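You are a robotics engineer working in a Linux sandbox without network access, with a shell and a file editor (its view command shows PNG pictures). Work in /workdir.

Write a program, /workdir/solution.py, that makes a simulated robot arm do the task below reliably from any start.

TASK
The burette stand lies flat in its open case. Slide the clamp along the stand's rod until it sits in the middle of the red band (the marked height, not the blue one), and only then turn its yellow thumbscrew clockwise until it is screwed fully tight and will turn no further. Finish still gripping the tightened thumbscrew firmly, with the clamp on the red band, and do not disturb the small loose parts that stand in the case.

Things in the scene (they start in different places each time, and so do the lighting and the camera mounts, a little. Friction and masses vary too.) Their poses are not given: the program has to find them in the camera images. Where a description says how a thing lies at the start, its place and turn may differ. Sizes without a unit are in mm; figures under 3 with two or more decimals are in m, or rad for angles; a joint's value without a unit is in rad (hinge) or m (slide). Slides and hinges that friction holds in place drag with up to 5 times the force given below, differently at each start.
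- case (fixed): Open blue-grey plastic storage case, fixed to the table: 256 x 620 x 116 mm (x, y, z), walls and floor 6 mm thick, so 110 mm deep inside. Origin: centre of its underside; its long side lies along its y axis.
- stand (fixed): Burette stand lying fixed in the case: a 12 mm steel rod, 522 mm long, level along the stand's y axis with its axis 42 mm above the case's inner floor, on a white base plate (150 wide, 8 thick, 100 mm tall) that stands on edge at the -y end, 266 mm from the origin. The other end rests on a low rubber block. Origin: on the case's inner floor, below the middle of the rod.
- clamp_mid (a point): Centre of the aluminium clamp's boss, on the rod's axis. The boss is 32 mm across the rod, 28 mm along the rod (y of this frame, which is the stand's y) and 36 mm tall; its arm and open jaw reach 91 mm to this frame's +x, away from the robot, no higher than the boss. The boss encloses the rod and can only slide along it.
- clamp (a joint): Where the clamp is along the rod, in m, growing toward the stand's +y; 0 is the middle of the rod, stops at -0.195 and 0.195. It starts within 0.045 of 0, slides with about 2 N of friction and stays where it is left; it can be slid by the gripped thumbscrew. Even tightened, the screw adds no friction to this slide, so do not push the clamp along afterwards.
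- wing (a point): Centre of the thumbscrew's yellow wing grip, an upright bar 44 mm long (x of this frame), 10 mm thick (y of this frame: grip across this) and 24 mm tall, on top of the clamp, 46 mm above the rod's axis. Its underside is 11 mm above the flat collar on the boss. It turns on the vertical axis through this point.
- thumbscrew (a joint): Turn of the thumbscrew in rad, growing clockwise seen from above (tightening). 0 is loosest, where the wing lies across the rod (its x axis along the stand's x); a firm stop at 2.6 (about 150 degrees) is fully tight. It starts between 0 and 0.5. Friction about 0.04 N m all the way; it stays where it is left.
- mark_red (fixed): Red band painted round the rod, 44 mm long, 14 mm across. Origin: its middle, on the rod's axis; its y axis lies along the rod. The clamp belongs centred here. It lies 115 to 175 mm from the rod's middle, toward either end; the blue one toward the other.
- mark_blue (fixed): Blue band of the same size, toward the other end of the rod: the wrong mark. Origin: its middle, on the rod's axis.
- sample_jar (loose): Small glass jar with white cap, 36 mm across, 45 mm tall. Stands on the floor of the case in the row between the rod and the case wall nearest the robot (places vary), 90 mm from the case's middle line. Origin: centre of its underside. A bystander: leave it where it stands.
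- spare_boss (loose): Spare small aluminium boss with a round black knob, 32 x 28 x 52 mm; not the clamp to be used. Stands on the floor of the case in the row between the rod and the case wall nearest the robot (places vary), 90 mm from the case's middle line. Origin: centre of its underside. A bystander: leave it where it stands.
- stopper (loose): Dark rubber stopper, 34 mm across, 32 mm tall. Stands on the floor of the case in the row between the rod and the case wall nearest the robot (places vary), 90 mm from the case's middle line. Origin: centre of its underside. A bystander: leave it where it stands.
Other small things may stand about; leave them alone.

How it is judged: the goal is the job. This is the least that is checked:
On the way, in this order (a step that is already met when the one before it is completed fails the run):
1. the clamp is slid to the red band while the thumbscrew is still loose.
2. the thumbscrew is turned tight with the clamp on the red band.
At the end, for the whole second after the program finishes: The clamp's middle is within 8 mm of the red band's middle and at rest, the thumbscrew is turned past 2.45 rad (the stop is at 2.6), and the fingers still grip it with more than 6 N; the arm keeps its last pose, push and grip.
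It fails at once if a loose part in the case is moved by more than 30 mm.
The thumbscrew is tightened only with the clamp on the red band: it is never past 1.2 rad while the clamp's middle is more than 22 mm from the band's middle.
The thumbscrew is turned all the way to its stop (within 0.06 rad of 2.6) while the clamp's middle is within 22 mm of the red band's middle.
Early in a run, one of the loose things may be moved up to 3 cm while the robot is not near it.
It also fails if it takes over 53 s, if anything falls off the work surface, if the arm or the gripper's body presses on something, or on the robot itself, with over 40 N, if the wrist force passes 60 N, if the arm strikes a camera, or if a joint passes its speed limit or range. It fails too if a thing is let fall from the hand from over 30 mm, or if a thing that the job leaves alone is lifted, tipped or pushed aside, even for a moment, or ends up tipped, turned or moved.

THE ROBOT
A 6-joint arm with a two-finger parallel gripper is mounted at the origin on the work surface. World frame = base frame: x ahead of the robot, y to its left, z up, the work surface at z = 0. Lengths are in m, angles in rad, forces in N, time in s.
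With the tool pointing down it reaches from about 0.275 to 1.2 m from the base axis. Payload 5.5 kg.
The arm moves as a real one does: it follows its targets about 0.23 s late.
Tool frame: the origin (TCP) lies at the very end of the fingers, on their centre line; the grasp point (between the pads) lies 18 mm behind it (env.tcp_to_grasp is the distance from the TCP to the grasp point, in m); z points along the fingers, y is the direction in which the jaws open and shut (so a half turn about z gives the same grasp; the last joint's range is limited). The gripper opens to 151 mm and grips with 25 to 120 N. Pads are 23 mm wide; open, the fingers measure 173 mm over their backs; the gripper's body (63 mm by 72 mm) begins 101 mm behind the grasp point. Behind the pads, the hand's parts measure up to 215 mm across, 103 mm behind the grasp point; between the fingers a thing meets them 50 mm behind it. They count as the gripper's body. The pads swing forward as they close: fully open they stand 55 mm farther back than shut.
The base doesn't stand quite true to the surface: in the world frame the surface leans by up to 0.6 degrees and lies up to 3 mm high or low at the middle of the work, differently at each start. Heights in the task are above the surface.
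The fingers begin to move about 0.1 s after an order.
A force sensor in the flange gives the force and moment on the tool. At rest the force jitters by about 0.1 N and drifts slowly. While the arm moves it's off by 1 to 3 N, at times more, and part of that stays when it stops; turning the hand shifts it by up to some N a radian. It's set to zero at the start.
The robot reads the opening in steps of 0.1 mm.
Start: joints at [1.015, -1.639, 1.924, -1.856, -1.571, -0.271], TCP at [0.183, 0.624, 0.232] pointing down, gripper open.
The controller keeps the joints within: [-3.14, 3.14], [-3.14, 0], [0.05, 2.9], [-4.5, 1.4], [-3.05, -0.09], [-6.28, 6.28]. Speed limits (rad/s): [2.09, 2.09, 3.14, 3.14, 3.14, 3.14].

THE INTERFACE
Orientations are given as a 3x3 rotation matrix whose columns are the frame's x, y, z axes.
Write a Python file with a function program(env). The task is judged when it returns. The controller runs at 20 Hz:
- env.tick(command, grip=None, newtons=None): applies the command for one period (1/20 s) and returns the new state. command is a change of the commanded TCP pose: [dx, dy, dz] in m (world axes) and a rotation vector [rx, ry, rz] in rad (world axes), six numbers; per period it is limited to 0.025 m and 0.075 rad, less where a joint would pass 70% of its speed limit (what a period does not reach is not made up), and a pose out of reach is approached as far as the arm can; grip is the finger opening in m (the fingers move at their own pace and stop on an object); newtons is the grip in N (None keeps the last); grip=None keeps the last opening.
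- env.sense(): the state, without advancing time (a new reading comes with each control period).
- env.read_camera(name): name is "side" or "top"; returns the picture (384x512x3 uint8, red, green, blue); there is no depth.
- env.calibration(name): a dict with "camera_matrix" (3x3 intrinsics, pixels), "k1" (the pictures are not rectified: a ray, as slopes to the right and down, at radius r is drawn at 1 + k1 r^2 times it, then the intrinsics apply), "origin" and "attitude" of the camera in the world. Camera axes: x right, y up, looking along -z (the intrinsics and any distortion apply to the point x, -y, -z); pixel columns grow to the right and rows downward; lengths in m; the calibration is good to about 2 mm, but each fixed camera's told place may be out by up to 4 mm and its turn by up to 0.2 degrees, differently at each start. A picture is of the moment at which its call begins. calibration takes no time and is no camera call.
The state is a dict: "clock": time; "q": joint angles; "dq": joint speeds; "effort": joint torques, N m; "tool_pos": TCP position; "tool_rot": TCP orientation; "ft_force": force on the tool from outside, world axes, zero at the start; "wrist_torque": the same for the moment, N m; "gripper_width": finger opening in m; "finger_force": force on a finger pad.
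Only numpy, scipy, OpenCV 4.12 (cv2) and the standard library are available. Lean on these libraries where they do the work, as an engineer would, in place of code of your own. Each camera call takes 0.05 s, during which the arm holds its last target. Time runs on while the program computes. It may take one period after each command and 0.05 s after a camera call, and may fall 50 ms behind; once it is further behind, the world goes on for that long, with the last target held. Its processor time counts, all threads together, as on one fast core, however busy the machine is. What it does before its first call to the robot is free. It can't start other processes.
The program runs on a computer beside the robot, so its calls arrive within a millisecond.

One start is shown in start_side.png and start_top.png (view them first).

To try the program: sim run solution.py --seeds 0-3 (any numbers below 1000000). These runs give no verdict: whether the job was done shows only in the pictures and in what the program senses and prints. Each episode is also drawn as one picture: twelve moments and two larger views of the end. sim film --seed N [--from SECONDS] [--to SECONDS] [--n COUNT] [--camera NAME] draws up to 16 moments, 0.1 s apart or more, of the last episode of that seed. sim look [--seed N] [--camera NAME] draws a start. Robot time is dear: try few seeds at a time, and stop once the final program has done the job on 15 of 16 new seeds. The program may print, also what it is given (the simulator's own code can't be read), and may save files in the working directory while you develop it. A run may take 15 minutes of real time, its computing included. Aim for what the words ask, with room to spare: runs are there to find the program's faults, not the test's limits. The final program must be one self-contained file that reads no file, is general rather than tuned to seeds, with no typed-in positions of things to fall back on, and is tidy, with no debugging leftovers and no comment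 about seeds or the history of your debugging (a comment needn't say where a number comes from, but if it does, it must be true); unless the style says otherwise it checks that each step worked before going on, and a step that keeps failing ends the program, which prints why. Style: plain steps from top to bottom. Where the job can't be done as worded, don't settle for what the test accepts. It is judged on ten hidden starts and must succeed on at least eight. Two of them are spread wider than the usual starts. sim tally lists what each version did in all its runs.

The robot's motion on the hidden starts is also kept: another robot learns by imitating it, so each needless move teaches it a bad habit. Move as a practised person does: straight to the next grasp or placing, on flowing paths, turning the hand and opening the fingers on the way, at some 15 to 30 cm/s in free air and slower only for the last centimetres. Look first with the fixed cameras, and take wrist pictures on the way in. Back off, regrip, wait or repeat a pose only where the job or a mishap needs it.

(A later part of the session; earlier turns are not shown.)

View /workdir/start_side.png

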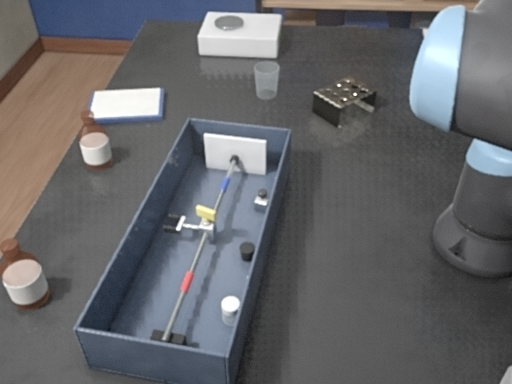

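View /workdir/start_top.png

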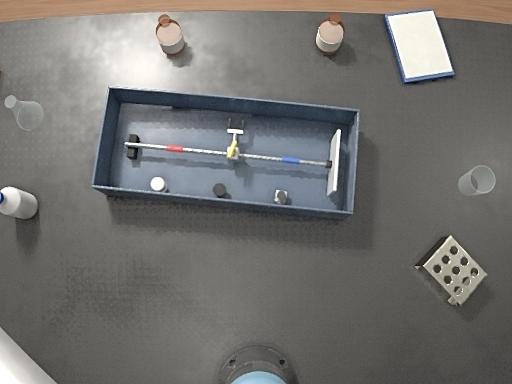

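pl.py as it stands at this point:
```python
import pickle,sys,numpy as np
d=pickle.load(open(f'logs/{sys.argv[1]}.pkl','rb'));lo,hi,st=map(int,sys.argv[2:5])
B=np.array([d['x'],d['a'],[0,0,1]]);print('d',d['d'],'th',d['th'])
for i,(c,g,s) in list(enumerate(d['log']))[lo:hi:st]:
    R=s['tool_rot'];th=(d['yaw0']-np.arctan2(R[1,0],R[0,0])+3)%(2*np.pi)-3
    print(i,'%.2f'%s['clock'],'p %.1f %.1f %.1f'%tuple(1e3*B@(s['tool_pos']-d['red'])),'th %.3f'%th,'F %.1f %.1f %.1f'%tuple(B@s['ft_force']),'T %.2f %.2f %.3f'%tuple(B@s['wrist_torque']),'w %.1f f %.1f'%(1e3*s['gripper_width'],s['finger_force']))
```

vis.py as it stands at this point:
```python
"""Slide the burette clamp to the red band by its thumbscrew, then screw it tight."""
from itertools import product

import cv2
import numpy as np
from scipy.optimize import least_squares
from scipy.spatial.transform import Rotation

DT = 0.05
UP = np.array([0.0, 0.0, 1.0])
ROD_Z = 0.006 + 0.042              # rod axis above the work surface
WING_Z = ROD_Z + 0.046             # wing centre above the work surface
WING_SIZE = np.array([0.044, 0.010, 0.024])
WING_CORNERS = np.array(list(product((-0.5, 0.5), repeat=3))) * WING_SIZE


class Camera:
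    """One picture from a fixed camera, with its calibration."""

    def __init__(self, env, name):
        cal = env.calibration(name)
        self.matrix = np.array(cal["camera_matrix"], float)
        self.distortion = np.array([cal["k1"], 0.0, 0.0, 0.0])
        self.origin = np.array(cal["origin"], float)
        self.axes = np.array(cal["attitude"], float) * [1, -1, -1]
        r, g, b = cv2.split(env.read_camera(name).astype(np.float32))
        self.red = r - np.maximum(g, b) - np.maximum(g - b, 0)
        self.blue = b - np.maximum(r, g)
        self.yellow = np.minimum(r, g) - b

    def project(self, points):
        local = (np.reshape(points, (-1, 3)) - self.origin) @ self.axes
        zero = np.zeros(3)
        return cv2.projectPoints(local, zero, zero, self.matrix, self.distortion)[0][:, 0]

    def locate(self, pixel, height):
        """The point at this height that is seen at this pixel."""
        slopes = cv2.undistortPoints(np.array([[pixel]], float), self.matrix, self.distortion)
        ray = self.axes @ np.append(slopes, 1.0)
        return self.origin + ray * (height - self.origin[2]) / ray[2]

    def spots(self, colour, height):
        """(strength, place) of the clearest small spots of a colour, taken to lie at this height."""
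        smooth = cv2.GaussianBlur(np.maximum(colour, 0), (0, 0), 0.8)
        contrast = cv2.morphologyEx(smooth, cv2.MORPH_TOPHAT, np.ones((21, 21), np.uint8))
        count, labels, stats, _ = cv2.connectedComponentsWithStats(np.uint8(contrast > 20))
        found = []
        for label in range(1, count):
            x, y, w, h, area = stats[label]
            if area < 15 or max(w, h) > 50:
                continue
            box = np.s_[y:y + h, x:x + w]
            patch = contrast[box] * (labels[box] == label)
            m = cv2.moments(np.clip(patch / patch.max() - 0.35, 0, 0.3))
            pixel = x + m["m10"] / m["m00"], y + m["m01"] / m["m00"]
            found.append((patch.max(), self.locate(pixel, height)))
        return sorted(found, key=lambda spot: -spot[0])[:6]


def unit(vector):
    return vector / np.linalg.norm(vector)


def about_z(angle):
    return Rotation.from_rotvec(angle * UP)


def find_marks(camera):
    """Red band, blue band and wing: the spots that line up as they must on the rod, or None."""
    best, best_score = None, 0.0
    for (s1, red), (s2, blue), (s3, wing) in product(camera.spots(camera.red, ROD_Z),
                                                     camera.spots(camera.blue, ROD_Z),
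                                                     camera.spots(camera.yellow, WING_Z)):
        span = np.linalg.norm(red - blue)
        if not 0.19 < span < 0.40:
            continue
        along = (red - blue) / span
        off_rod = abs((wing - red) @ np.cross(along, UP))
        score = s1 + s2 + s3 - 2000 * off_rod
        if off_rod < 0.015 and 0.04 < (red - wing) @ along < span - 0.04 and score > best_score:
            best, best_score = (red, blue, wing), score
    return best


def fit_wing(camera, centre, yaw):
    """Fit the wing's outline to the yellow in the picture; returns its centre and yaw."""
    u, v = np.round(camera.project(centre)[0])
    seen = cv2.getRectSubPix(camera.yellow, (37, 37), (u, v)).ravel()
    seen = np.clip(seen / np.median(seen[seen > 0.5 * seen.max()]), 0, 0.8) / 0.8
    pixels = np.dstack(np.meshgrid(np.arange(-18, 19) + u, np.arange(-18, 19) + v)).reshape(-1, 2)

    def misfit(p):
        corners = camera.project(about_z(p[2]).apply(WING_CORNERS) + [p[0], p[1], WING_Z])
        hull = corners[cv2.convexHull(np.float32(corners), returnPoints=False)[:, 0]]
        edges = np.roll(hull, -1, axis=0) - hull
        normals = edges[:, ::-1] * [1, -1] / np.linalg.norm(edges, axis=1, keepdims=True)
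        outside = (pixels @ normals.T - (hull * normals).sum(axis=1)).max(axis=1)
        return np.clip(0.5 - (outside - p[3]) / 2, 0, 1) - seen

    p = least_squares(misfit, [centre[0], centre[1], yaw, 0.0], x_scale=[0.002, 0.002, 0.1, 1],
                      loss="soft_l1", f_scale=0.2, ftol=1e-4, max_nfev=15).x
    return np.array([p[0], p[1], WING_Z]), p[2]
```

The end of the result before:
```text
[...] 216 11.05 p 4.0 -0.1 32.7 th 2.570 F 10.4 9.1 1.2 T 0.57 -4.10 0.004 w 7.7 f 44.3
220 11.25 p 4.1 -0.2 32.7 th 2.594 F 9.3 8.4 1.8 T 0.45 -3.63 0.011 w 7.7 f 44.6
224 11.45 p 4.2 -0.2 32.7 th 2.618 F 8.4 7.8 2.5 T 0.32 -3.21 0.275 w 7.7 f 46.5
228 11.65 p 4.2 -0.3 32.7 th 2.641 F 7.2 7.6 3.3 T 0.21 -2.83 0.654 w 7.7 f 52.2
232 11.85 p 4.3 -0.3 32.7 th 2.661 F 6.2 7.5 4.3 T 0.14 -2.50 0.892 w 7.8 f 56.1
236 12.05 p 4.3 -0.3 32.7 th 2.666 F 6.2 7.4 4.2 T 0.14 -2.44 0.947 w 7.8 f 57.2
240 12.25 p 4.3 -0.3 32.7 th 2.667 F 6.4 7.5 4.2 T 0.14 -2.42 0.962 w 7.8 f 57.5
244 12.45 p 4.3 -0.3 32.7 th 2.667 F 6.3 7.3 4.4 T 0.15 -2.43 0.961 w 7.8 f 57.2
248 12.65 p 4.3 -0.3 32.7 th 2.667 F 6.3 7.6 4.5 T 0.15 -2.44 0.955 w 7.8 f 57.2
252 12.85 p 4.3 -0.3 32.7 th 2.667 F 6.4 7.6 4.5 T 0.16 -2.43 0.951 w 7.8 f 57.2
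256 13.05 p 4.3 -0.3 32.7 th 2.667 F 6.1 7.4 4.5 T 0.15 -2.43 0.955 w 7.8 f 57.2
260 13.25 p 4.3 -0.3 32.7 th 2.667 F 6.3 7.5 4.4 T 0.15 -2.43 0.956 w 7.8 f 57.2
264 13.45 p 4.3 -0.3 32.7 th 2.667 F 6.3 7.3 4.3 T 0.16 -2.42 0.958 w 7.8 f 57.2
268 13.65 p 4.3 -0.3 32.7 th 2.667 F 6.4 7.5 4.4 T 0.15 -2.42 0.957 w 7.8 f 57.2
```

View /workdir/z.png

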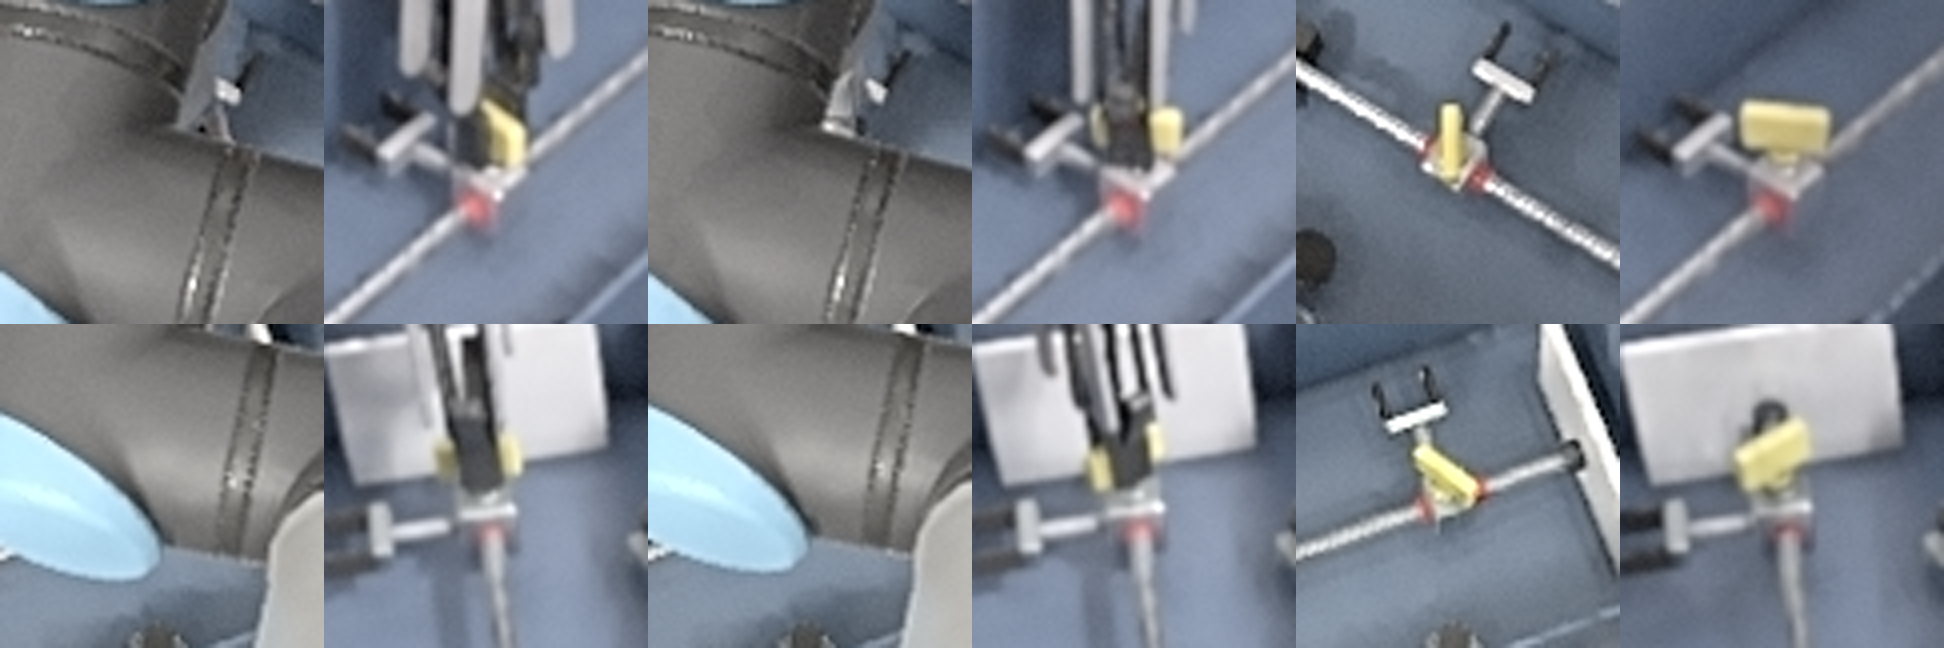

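```bash
cd /workdir; python3 - <<'E'
v=open('vis.py').read()
body=v[v.index('class Camera'):]
head='''"""Slide the burette clamp to the red band by its thumbscrew, then screw it tight."""
from itertools import product

import cv2
import numpy as np
from scipy.optimize import least_squares
from scipy.spatial.transform import Rotation

DT = 0.05
UP = np.array([0.0, 0.0, 1.0])

ROD_Z = 0.006 + 0.042          # rod axis above the work surface
WING_Z = ROD_Z + 0.046         # wing centre above the work surface
WING_SIZE = np.array([0.044, 0.010, 0.024])
WING_CORNERS = np.array(list(product((-0.5, 0.5), repeat=3))) * WING_SIZE
STOP_ANGLE = 2.6

GRASP_Z = WING_Z - 0.005       # fingertip height: clear of the round hub under the wing
OPENING = 0.036
GRIP_FORCE = 40.0
CLOSING_STEP = 0.002           # per period: slow enough to feel which pad touches first
SENSOR_LEVER = 0.39            # from the force sensor to the pads
GIVE = np.array([1.2e-5, 1.2e-5, 0.6e-5])   # m per period that the hand yields to each newton
TIGHT_TORQUE = 0.4             # N m, twice the most that the thread drags


class StepFailed(Exception):
    """A step did not work; the message says why."""


'''
hand='''class Hand:
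    """The downward-pointing gripper: its commanded place and yaw, and what it feels."""

    def __init__(self, env):
        self.env = env
        self.state = self.unloaded = env.sense()
        self.pos, self.yaw = np.array(self.state["tool_pos"]), yaw_of(self.state["tool_rot"][:, 0])

    def step(self, shift=(0.0, 0.0, 0.0), turn=0.0, grip=None):
        turn = np.clip(turn, -0.07, 0.07)
        self.state = self.env.tick([*shift, 0.0, 0.0, turn], grip=grip, newtons=GRIP_FORCE)
        self.pos, self.yaw = self.pos + shift, self.yaw + turn

    def tare(self):
        self.unloaded = self.state

    def moment(self):
        return self.state["wrist_torque"] - self.unloaded["wrist_torque"]

    def force(self):
        """Force on the pads. The level part comes from the moment, which drifts far less."""
        moment = self.moment() / SENSOR_LEVER
        return np.array([-moment[1], moment[0],
                         self.state["ft_force"][2] - self.unloaded["ft_force"][2]])

    def holds_wing(self):
        return self.state["finger_force"] > 0.6 * GRIP_FORCE and 0.005 < self.state["gripper_width"] < 0.0115


def check(condition, problem):
    if not condition:
        raise StepFailed(problem)


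def yaw_of(vector):
    return np.arctan2(vector[1], vector[0])


'''
body=body.replace('def unit(',hand+'def unit(')
tail='''

def look(env):
    """Returns the wing's centre, the rod's direction, the screw's turn and the way to the red band."""
    for _ in range(3):
        cameras = Camera(env, "top"), Camera(env, "side")
        views = [(camera, marks) for camera in cameras if (marks := find_marks(camera))]
        if views:
            break
    check(views, "neither camera shows the wing between a red and a blue band")

    # The way from the wing to the band is measured within one picture, so mounting errors cancel.
    camera, (red, blue, wing) = views[0]
    sense = np.sign(np.cross(red - blue, UP) @ wing)
    along = sense * unit(red - blue)
    loose_yaw = yaw_of(np.cross(along, UP))
    wing, wing_yaw = fit_wing(camera, wing, loose_yaw - 0.25)
    travel = (red - wing) @ along
    screw = np.clip(loose_yaw - wing_yaw, 0.03, 0.6)

    # Where the rod lies is averaged over both cameras if they agree.
    bands = np.array([marks[:2] for _, marks in views])
    if len(views) == 2 and np.abs(bands[0] - bands[1]).max() < 0.018:
        red, blue = np.average(bands, axis=0, weights=[0.6, 0.4])
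        along = sense * unit(red - blue)
    return red - travel * along + (WING_Z - ROD_Z) * UP, along, screw, travel


def smooth_steps(distance, speed, ramp_time):
    """Steps, one a period, that cover a distance with a smooth start and end."""
    cruise = np.ones(int(abs(distance) / speed / DT) + 1)
    steps = np.convolve(cruise, np.hanning(round(ramp_time / DT) + 2)[1:-1])
    return distance * steps / steps.sum()


def swoop(start, start_yaw, goal, goal_yaw):
    """Poses on one curve that sets off level and comes straight down on the goal, already turned."""
    t = np.linspace(0, 1, 200)[:, None]
    corner = np.append(goal[:2], start[2])
    curve = corner + (1 - t) ** 3 * (start - corner) + t ** 3 * (goal - corner)
    arc = np.append(0, np.cumsum(np.linalg.norm(np.diff(curve, axis=0), axis=1)))
    gone = np.append(0, np.cumsum(smooth_steps(arc[-1], 0.28, 0.8)))
    places = np.column_stack([np.interp(gone, arc, axis) for axis in curve.T])
    f = np.minimum(gone / (arc[-1] - 0.06), 1)
    return list(zip(places, start_yaw + (goal_yaw - start_yaw) * (f + f ** 2 - f ** 3)))


def reach(hand, goal, goal_yaw):
    for pos, yaw in swoop(hand.pos, hand.yaw, goal, goal_yaw):
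        hand.step(pos - hand.pos, yaw - hand.yaw, grip=OPENING)
        check(np.linalg.norm(hand.force()) < 20, "the hand met something on the way to the wing")
    check(np.linalg.norm(hand.state["tool_pos"] - goal) < 0.015, "the arm did not reach the wing")


def withdraw(hand, home, home_yaw):
    for _ in range(6):
        hand.step(grip=OPENING)
    for pos, yaw in reversed(swoop(home, home_yaw, hand.pos, hand.yaw)):
        hand.step(pos - hand.pos, yaw - hand.yaw)


def grip_wing(hand, along):
    """Close on the wing; returns how far the pad that touched first pushed the clamp along."""
    hand.tare()
    jaw_axis = hand.state["tool_rot"][:, 1]
    pushed = None
    for period in range(1, 40):
        hand.step(grip=max(OPENING - period * CLOSING_STEP, 0.0))
        push = hand.force() @ jaw_axis
        if pushed is None and (abs(push) > 0.8 or hand.state["finger_force"] > 5):
            off_centre = max(hand.state["gripper_width"] - WING_SIZE[1], 0.0) / 2
            pushed = -np.sign(push) * off_centre / (jaw_axis @ along)
        if hand.holds_wing():
            return pushed
    raise StepFailed(f"the fingers closed to {1000 * hand.state['gripper_width']:.1f} mm, not on the wing")


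def slide_clamp(hand, along, distance):
    """Slide along the rod, yielding across it."""
    goal = hand.pos @ along + distance
    steps = list(smooth_steps(distance, 0.16, 0.5))
    for step in steps + [0.0] * 20:
        give = GIVE * hand.force()
        hand.step(give + (step - give @ along) * along)
        check(hand.holds_wing(), "the wing slipped from the fingers during the slide")
        check(np.linalg.norm(hand.force()) < 45, "the clamp jammed on the rod")
        if abs(hand.state["tool_pos"] @ along - goal) < 0.0015:
            return
    raise StepFailed("the clamp stopped short of the red band")


def tighten(hand, along, screw):
    """Turn clockwise until the stop is felt, yielding so that the hand follows the screw's axis."""
    tight = about_z(-STOP_ANGLE).apply(np.cross(along, UP))
    steps = list(np.maximum(smooth_steps(STOP_ANGLE - screw, 1.1, 0.5), 0.005))
    for step in steps + [0.005] * 40:
        hand.step(GIVE * hand.force(), -step)
        check(hand.holds_wing(), "the wing slipped from the fingers during the turn")
        at_stop = hand.state["tool_rot"][:, 0] @ tight > np.cos(0.15) and step <= 0.005
        if at_stop and hand.moment()[2] > TIGHT_TORQUE:
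            return
        check(np.linalg.norm(hand.force()) < 50 and hand.moment()[2] < 1.5,
              "the thumbscrew jammed before its stop")
    raise StepFailed("no stop was felt where the thumbscrew should be tight")


def hold(hand):
    """Let the arm come to rest against the stop."""
    for _ in range(6):
        hand.step(0.5 * GIVE * hand.force())
    check(hand.holds_wing() and hand.moment()[2] > TIGHT_TORQUE, "the thumbscrew is not held at its stop")


def program(env):
    hand = Hand(env)
    home, home_yaw = hand.pos, hand.yaw
    try:
        # 1. Look, reach in and grip the wing; after a miss, clear the view and try again.
        for tries_left in (2, 1, 0):
            wing, along, screw, travel = look(env)
            try:
                reach(hand, np.append(wing[:2], GRASP_Z), yaw_of(np.cross(along, UP)) - screw)
                pushed = grip_wing(hand, along)
                break
            except StepFailed as problem:
                check(tries_left, problem)
                print(f"Trying again: {problem}.")
                withdraw(hand, home, home_yaw)

        # 2. Slide the clamp to the middle of the red band.
        slide_clamp(hand, along, travel - pushed)

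        # 3. Screw it tight and keep hold.
        tighten(hand, along, screw)
        hold(hand)
        print("The clamp is on the red band and the thumbscrew is tight.")
    except StepFailed as problem:
        print(f"Stopped: {problem}.")
'''
open('solution.py','w').write(head+body+tail)
w=open('wrap.py').read()
w+='''
_look, _grip = look, grip_wing
def look(env):
    r = wing, a, th, d = _look(env); x = np.cross(a, UP)
    env.note(a=a, x=x, yaw0=yaw_of(x), red=wing + d * a - .046 * UP, d=d, th=th); return r
def grip_wing(hand, along):
    hand.env.note(i0=len(hand.env.log)); p = _grip(hand, along); hand.env.note(pushed=p, i1=len(hand.env.log)); return p
'''
open('wrap.py','w').write(w)
E
cat > ev.py <<'E'
from solution import *
import pickle,sys,glob,os
class E:
    def __init__(s,d):s.d=d
    def calibration(s,n):return s.d[n][1]
    def read_camera(s,n):return s.d[n][0]
ims=[]
for f in sorted(glob.glob('logs/*.pkl'),key=os.path.getmtime)[-int(sys.argv[1]):]:
    d=pickle.load(open(f,'rb'));S=[l[2] for l in d['log']];s=S[-1];z=S[d['i0']-1]
    r,b,w=find_marks(Camera(E(d),'top'));err=ang=np.nan
    if 'left' in d:
        c=Camera(E(d['left']),'top');w,y=fit_wing(c,r+.046*UP,d['yaw0']-2.6);err=1e3*(w-r)@d['a'];ang=d['yaw0']-y
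        g=np.mgrid[-120:120,-160:160]*.0003;P=c.project(r+g[0][...,None]*-d['x']-g[1][...,None]*d['a']).reshape(240,320,2).astype('f')
        o=np.vstack([cv2.remap(q['top'][0],P,None,cv2.INTER_CUBIC)[k] for q,k in((d,np.s_[80:160]),(d['left'],np.s_[:]))]);o[::4,[87,233]]=0,255,0;ims.append(o[...,::-1])
    th=(d['yaw0']-yaw_of(s['tool_rot'][:,0]))%(2*np.pi)
    print(f[5:-4],'t %.1f d %.0f th0 %.2f push %.1f | err %.1f wing %.2f hand %.3f Tz %.2f w %.1f f %.0f drift %.2f'%(S[d['n']-1]['clock'],1e3*d['d'],d['th'],1e3*d['pushed'],err,ang,th,s['wrist_torque'][2]-z['wrist_torque'][2],1e3*s['gripper_width'],s['finger_force'],1e3*(s['tool_pos']-S[d['n']-1]['tool_pos'])@d['a']),'lat %.1f'%(1e3*(s['tool_pos']-d['red'])@d['x']),d['i0'],d['i1'],d['n'])
if ims:
    ims+=[ims[0]*0]*(-len(ims)%4);cv2.imwrite('z.png',np.vstack([np.hstack(ims[i:i+4]) for i in range(0,len(ims),4)]))
E
(cat solution.py wrap.py; echo LEAVE=1) > dev.py; sim run dev.py --seeds 0-3; python3 ev.py 4; python3 pl.py 2628519 70 100 1;python3 pl.py 2628519 100 300 3
```

View /workdir/z.png

```text
seed 0: ran (16.6 s)
  peaks (forces smoothed over 0.04 s; joint_speed as a share of its limit): {'wrist_N': 16.78, 'joint_speed': 0.45}
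  printed:
    The clamp is on the red band and the thumbscrew is tight.
    log 2679331
seed 1: ran (16.85 s)
  peaks (forces smoothed over 0.04 s; joint_speed as a share of its limit): {'wrist_N': 18.75, 'joint_speed': 0.44}
  printed:
    The clamp is on the red band and the thumbscrew is tight.
    log 2628519
seed 2: ran (16.8 s)
  peaks (forces smoothed over 0.04 s; joint_speed as a share of its limit): {'wrist_N': 14.82, 'joint_speed': 0.4}
  printed:
    The clamp is on the red band and the thumbscrew is tight.
    log 2602079
seed 3: ran (16.8 s)
  peaks (forces smoothed over 0.04 s; joint_speed as a share of its limit): {'wrist_N': 15.7, 'joint_speed': 0.49}
  printed:
    The clamp is on the red band and the thumbscrew is tight.
    log 2634462
seed 0 drawn, picture: /workdir/pics/film_18_0.png
seed 1 drawn, picture: /workdir/pics/film_18_1.png
seed 2 drawn, picture: /workdir/pics/film_18_2.png
seed 3 drawn, picture: /workdir/pics/film_18_3.png
4 run
2634462 t 9.7 d 137 th0 0.32 push -1.1 | err -1.8 wing 2.59 hand 2.636 Tz 0.85 w 6.8 f 42 drift 0.03 lat -2.6 79 96 192
2602079 t 9.7 d 140 th0 0.20 push 4.1 | err -0.0 wing 2.60 hand 2.641 Tz 0.78 w 7.1 f 43 drift 0.03 lat -6.2 79 96 192
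2679331 t 9.5 d 115 th0 0.16 push 0.1 | err 0.1 wing 2.62 hand 2.641 Tz 0.82 w 7.4 f 43 drift 0.00 lat -0.7 75 92 188
2628519 t 9.8 d -164 th0 0.13 push 4.1 | err 0.6 wing 2.62 hand 2.656 Tz 0.67 w 6.9 f 46 drift -0.02 lat 5.0 69 86 193
d -0.164387840862243 th 0.13296291529165896
70 3.65 p -0.2 164.5 44.0 th 0.133 F -3.4 0.9 -0.6 T -0.00 0.03 -0.010 w 36.0 f 0.0
71 3.70 p -0.1 164.5 43.0 th 0.133 F -3.5 0.8 -0.5 T -0.01 0.04 -0.010 w 34.1 f 0.0
72 3.75 p -0.1 164.5 42.3 th 0.133 F -2.7 1.1 -0.2 T -0.01 0.03 -0.011 w 32.1 f 0.0
73 3.80 p -0.1 164.4 41.8 th 0.133 F -3.0 1.3 -0.1 T -0.01 0.04 0.003 w 30.1 f 0.0
74 3.85 p -0.0 164.4 41.5 th 0.133 F -3.2 1.5 -0.2 T -0.01 0.03 -0.008 w 28.1 f 0.0
75 3.90 p -0.0 164.4 41.3 th 0.133 F -3.5 1.4 0.2 T -0.01 0.02 -0.004 w 26.1 f 0.0
76 3.95 p -0.0 164.4 41.2 th 0.133 F -3.3 1.2 0.1 T -0.01 0.03 -0.001 w 24.1 f 0.0
77 4.00 p -0.0 164.4 41.1 th 0.133 F -3.3 1.4 0.2 T -0.01 0.03 -0.008 w 22.1 f 0.0
78 4.05 p -0.0 164.4 41.1 th 0.133 F -3.5 1.4 0.2 T -0.00 0.02 -0.005 w 20.1 f 0.0
79 4.10 p 0.0 164.3 41.1 th 0.133 F -4.4 -0.9 1.3 T -0.88 0.40 0.019 w 18.1 f 1.1
80 4.15 p 0.0 163.9 41.2 th 0.133 F -6.5 -5.2 3.3 T -2.45 1.36 0.041 w 16.2 f 3.2
81 4.20 p -0.0 163.7 41.2 th 0.133 F -8.4 -5.8 5.6 T -2.71 2.04 0.045 w 14.2 f 3.6
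82 4.25 p -0.1 163.6 41.3 th 0.133 F -8.9 -5.8 5.8 T -2.72 2.26 0.056 w 12.2 f 3.7
83 4.30 p -0.1 163.6 41.3 th 0.133 F -9.7 -5.5 7.6 T -2.67 2.56 0.106 w 10.3 f 6.6
84 4.35 p -0.1 163.6 41.4 th 0.133 F -12.6 -4.5 11.3 T -2.39 3.66 0.120 w 8.7 f 20.7
85 4.40 p 0.0 163.6 41.6 th 0.133 F -14.5 -4.2 15.1 T -2.19 4.40 0.122 w 7.2 f 39.3
86 4.45 p -0.0 163.6 41.6 th 0.133 F -14.0 -4.5 14.2 T -2.28 4.13 0.106 w 7.2 f 39.4
87 4.50 p -0.0 163.6 41.6 th 0.133 F -13.4 -4.3 14.2 T -2.26 4.03 0.112 w 7.2 f 39.4
88 4.55 p -0.0 163.5 41.6 th 0.133 F -12.8 -3.8 13.0 T -2.06 3.76 0.106 w 7.2 f 39.5
89 4.60 p -0.1 163.4 41.7 th 0.133 F -11.6 -2.1 12.2 T -1.33 3.31 0.102 w 7.1 f 39.5
90 4.65 p -0.1 163.2 41.7 th 0.133 F -10.4 2.1 11.8 T 0.48 2.75 0.104 w 7.1 f 39.5
91 4.70 p -0.2 162.6 41.7 th 0.133 F -9.1 8.6 11.6 T 2.91 2.20 0.083 w 7.1 f 39.6
92 4.75 p -0.2 161.1 41.7 th 0.133 F -7.1 9.3 10.5 T 2.99 1.64 0.081 w 7.1 f 39.6
93 4.80 p -0.3 158.5 41.7 th 0.132 F -5.7 9.5 8.6 T 3.07 1.08 0.087 w 7.1 f 39.6
94 4.85 p -0.3 154.7 41.7 th 0.132 F -4.4 9.3 6.9 T 3.12 0.61 0.068 w 7.1 f 39.7
95 4.90 p -0.4 150.0 41.8 th 0.132 F -4.1 10.0 5.2 T 3.16 0.23 0.086 w 7.0 f 39.7
96 4.95 p -0.4 144.5 41.8 th 0.132 F -3.9 9.0 3.5 T 3.18 -0.07 0.070 w 7.0 f 39.7
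97 5.00 p -0.4 138.3 41.8 th 0.132 F -3.5 9.2 3.6 T 3.18 -0.32 0.071 w 7.0 f 39.8
98 5.05 p -0.4 131.6 41.8 th 0.132 F -3.1 9.7 2.0 T 3.18 -0.51 0.074 w 7.0 f 39.8
99 5.10 p -0.4 124.6 41.8 th 0.132 F -1.2 10.0 1.4 T 3.18 -0.67 0.074 w 7.0 f 39.8
d -0.164387840862243 th 0.13296291529165896
100 5.15 p -0.4 117.3 41.8 th 0.132 F -1.5 9.1 1.4 T 3.18 -0.79 0.074 w 7.0 f 39.8
103 5.30 p -0.4 94.9 41.8 th 0.133 F -1.5 9.0 0.3 T 3.18 -0.96 0.080 w 7.0 f 39.9
106 5.45 p -0.4 72.2 41.7 th 0.133 F -0.7 9.2 -0.9 T 3.17 -0.96 0.070 w 7.0 f 39.9
109 5.60 p -0.3 49.3 41.7 th 0.133 F -1.3 10.4 -1.2 T 3.17 -0.85 0.076 w 7.0 f 39.9
112 5.75 p -0.3 27.1 41.7 th 0.133 F -0.7 10.0 -1.1 T 3.05 -0.78 0.076 w 7.0 f 39.9
115 5.90 p -0.3 9.7 41.7 th 0.133 F -1.4 8.8 -1.3 T 2.81 -0.95 0.089 w 7.0 f 39.9
118 6.05 p -0.3 0.8 41.6 th 0.133 F -0.3 7.4 -0.9 T 2.69 -1.08 0.081 w 7.0 f 39.9
121 6.20 p -0.3 -2.1 41.6 th 0.133 F -1.3 8.6 -1.1 T 2.67 -0.93 0.073 w 7.0 f 39.9
124 6.35 p -0.2 -3.0 41.6 th 0.133 F -2.2 8.3 -0.9 T 2.68 -0.65 0.068 w 7.0 f 40.0
127 6.50 p -0.2 -3.1 41.6 th 0.137 F -2.5 8.1 -0.2 T 2.68 -0.38 0.148 w 7.0 f 40.1
130 6.65 p -0.2 -3.0 41.6 th 0.164 F -2.5 8.2 0.1 T 2.67 -0.32 0.149 w 7.0 f 40.1
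133 6.80 p -0.1 -2.8 41.6 th 0.246 F -2.6 8.9 -1.3 T 2.66 -0.40 0.137 w 7.0 f 40.0
136 6.95 p -0.1 -2.6 41.6 th 0.379 F -3.0 9.4 -0.5 T 2.65 -0.71 0.137 w 7.0 f 39.9
139 7.10 p 0.1 -2.3 41.6 th 0.534 F -1.5 9.6 -1.6 T 2.62 -1.22 0.118 w 6.9 f 39.9
142 7.25 p 0.2 -2.0 41.7 th 0.696 F -0.1 9.5 -3.3 T 2.61 -1.82 0.108 w 6.9 f 39.9
145 7.40 p 0.5 -1.8 41.7 th 0.859 F 1.5 9.7 -4.0 T 2.60 -2.44 0.104 w 6.9 f 39.9
148 7.55 p 0.8 -1.6 41.7 th 1.024 F 2.5 10.0 -4.6 T 2.57 -2.99 0.085 w 6.9 f 40.0
151 7.70 p 1.1 -1.3 41.7 th 1.188 F 4.1 10.4 -4.8 T 2.44 -3.47 0.077 w 6.9 f 40.0
154 7.85 p 1.5 -1.2 41.7 th 1.353 F 5.2 11.6 -5.7 T 2.18 -3.87 0.066 w 6.9 f 40.0
157 8.00 p 1.9 -1.1 41.7 th 1.517 F 6.3 10.7 -5.7 T 1.78 -4.17 0.066 w 6.9 f 40.0
160 8.15 p 2.3 -1.0 41.7 th 1.682 F 7.7 8.8 -6.2 T 1.26 -4.34 0.045 w 6.9 f 40.0
163 8.30 p 2.8 -1.0 41.6 th 1.846 F 7.7 9.1 -5.7 T 0.66 -4.38 0.042 w 6.9 f 40.0
166 8.45 p 3.2 -1.1 41.6 th 2.011 F 9.0 7.0 -6.5 T 0.03 -4.28 0.040 w 6.9 f 40.1
169 8.60 p 3.6 -1.2 41.6 th 2.175 F 8.1 6.8 -6.2 T -0.62 -4.04 0.023 w 6.9 f 40.1
172 8.75 p 4.0 -1.4 41.6 th 2.338 F 8.3 4.1 -5.0 T -1.27 -3.68 0.013 w 6.9 f 40.2
175 8.90 p 4.3 -1.6 41.6 th 2.477 F 6.4 2.7 -4.4 T -1.70 -3.08 0.023 w 6.9 f 40.4
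178 9.05 p 4.6 -1.8 41.5 th 2.561 F 5.7 2.9 -1.8 T -1.67 -2.21 0.014 w 6.9 f 40.7
181 9.20 p 4.7 -2.0 41.5 th 2.600 F 3.5 3.8 1.1 T -1.38 -1.35 0.009 w 6.9 f 41.0
184 9.35 p 4.9 -2.0 41.5 th 2.622 F 1.6 4.5 2.2 T -1.11 -0.82 0.280 w 6.9 f 41.7
187 9.50 p 4.9 -2.1 41.5 th 2.638 F 1.0 4.7 2.7 T -0.94 -0.45 0.503 w 6.9 f 43.3
190 9.65 p 5.0 -2.2 41.5 th 2.650 F 0.5 4.9 3.3 T -0.86 -0.24 0.619 w 6.9 f 44.7
193 9.80 p 5.0 -2.2 41.5 th 2.654 F -0.0 5.2 3.5 T -0.85 -0.18 0.658 w 6.9 f 45.3
196 9.95 p 5.0 -2.2 41.5 th 2.655 F -0.1 5.3 3.0 T -0.81 -0.18 0.660 w 6.9 f 45.5
199 10.10 p 5.0 -2.2 41.5 th 2.656 F -0.0 5.4 2.8 T -0.80 -0.19 0.664 w 6.9 f 45.5
202 10.25 p 5.0 -2.2 41.5 th 2.656 F 0.1 5.2 2.9 T -0.79 -0.19 0.661 w 6.9 f 45.5
205 10.40 p 5.0 -2.2 41.5 th 2.656 F 0.2 5.4 2.9 T -0.80 -0.19 0.667 w 6.9 f 45.5
208 10.55 p 5.0 -2.2 41.5 th 2.656 F 0.3 5.3 3.0 T -0.80 -0.19 0.669 w 6.9 f 45.5
211 10.70 p 5.0 -2.2 41.5 th 2.656 F 0.1 5.2 3.1 T -0.79 -0.19 0.670 w 6.9 f 45.5
```

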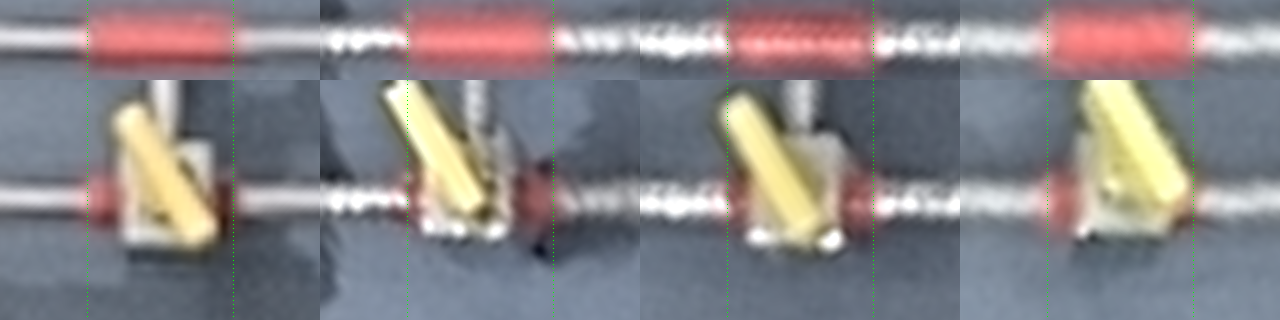

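```bash
cd /workdir; python3 - <<'E'
s=open('solution.py').read()
def rep(a,b):
    global s
    assert s.count(a)==1,a
    s=s.replace(a,b)
rep('if abs(hand.state["tool_pos"] @ along - goal) < 0.0015:','if step == 0 and abs(hand.state["tool_pos"] @ along - goal) < 0.003:')
rep('''        return self.state["finger_force"] > 0.6 * GRIP_FORCE and 0.005 < self.state["gripper_width"] < 0.0115''','''        return (self.state["finger_force"] > 0.6 * GRIP_FORCE
                and 0.003 < self.state["gripper_width"] < 0.0115)''')
rep('clear the view and try again.\n        for tries_left in (2, 1, 0):','clear the view and aim a little higher.\n        for attempt in range(3):')
rep('''            try:
                reach(hand, np.append(wing[:2], GRASP_Z), yaw''','''            grasp = np.append(wing[:2], GRASP_Z + 0.003 * attempt)
            try:
                reach(hand, grasp, yaw''')
rep('check(tries_left, problem)','check(attempt < 2, problem)')
open('solution.py','w').write(s)
E
(cat solution.py wrap.py; echo LEAVE=1) > dev.py; sim run dev.py --seeds 6-7 | grep -v drawn;sim run dev.py --seeds 11| grep -v drawn
cp dev.py miss.py; cat >> miss.py <<'E'
_l2 = look; _n = []
def look(env):
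    w, a, th, d = _l2(env); _n.append(1)
    return (w - .045 * np.cross(a, UP) * (len(_n) == 1)), a, th, d
E
sim run miss.py --seeds 4; python3 ev.py 4
```

```text
seed 6: ran (17.05 s)
  peaks (forces smoothed over 0.04 s; joint_speed as a share of its limit): {'wrist_N': 10.28, 'joint_speed': 0.41}
  printed:
    The clamp is on the red band and the thumbscrew is tight.
    log 2983526
seed 7: ran (16.6 s)
  peaks (forces smoothed over 0.04 s; joint_speed as a share of its limit): {'wrist_N': 7.9, 'joint_speed': 0.47}
  printed:
    The clamp is on the red band and the thumbscrew is tight.
    log 2443270
2 run
seed 11: ran (16.6 s)
  peaks (forces smoothed over 0.04 s; joint_speed as a share of its limit): {'wrist_N': 11.38, 'joint_speed': 0.69}
  printed:
    The clamp is on the red band and the thumbscrew is tight.
    log 2549148
1 run
seed 4: ran (25.55 s)
  peaks (forces smoothed over 0.04 s; joint_speed as a share of its limit): {'wrist_N': 13.48, 'joint_speed': 0.56}
  printed:
    Trying again: the fingers closed to 0.0 mm, not on the wing.
    The clamp is on the red band and the thumbscrew is tight.
    log 2605806
seed 4 drawn, picture: /workdir/pics/film_22_4.png
1 run
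2443270 t 9.5 d -174 th0 0.28 push -2.1 | err 0.8 wing 2.61 hand 2.636 Tz 0.82 w 7.4 f 42 drift 0.03 lat -2.5 73 90 188
2983526 t 9.9 d 201 th0 0.42 push -2.2 | err -1.0 wing 2.63 hand 2.646 Tz 0.80 w 7.3 f 43 drift 0.00 lat 1.0 79 96 197
2549148 t 9.5 d -138 th0 0.41 push -2.2 | err 1.4 wing 2.59 hand 2.646 Tz 0.77 w 6.9 f 43 drift -0.01 lat 1.7 78 95 188
2605806 t 18.4 d -180 th0 0.09 push -3.1 | err 1.8 wing 2.60 hand 2.641 Tz 0.80 w 7.0 f 43 drift -0.03 lat 3.1 245 262 365
```

```bash
cd /workdir; cat > stress.py <<'E'
from solution import *
import pickle,glob
class E:
    def __init__(s,d,f):s.d=d;s.f=f
    def calibration(s,n):return s.d[n][1]
    def read_camera(s,n):return np.uint8(np.clip(s.f(s.d[n][0].astype(float),n),0,255))
D=[pickle.load(open(f,'rb')) for f in glob.glob('data/*.pkl')]
for k,f in dict(dark=lambda i,n:i*.55,vdark=lambda i,n:i*.4,bright=lambda i,n:i*1.25,vbright=lambda i,n:i*1.45,warm=lambda i,n:i*[1.12,1,.85],cold=lambda i,n:i*[.88,1,1.15],noise=lambda i,n:i+np.random.randn(*i.shape)*7,sideonly=lambda i,n:i*(n=='side')).items():
    R=[];bad=0
    for d in D:
        a=look(E(d,lambda i,n:i))
        try:b=look(E(d,f));R.append([1e3*np.linalg.norm(a[0]-b[0]),np.degrees(np.linalg.norm(a[1]-b[1])),abs(a[2]-b[2]),1e3*abs(a[3]-b[3])])
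        except StepFailed:bad+=1
    print(k,'fail',bad,np.max(R,0).round(2))
E
python3 stress.py
```

View /workdir/pics/film_22_4.png

```text
dark fail 0 [3.3  0.13 0.01 0.28]
vdark fail 3 [3.39 0.18 0.07 2.49]
bright fail 0 [9.31 0.74 0.17 7.84]
vbright fail 0 [14.79  1.84  0.18  7.61]
warm fail 2 [78.06  0.33  0.24 77.93]
cold fail 1 [5.33 0.24 0.04 7.06]
noise fail 0 [0.58 0.11 0.06 0.6 ]
sideonly fail 0 [8.87 0.18 0.1  6.6 ]
```

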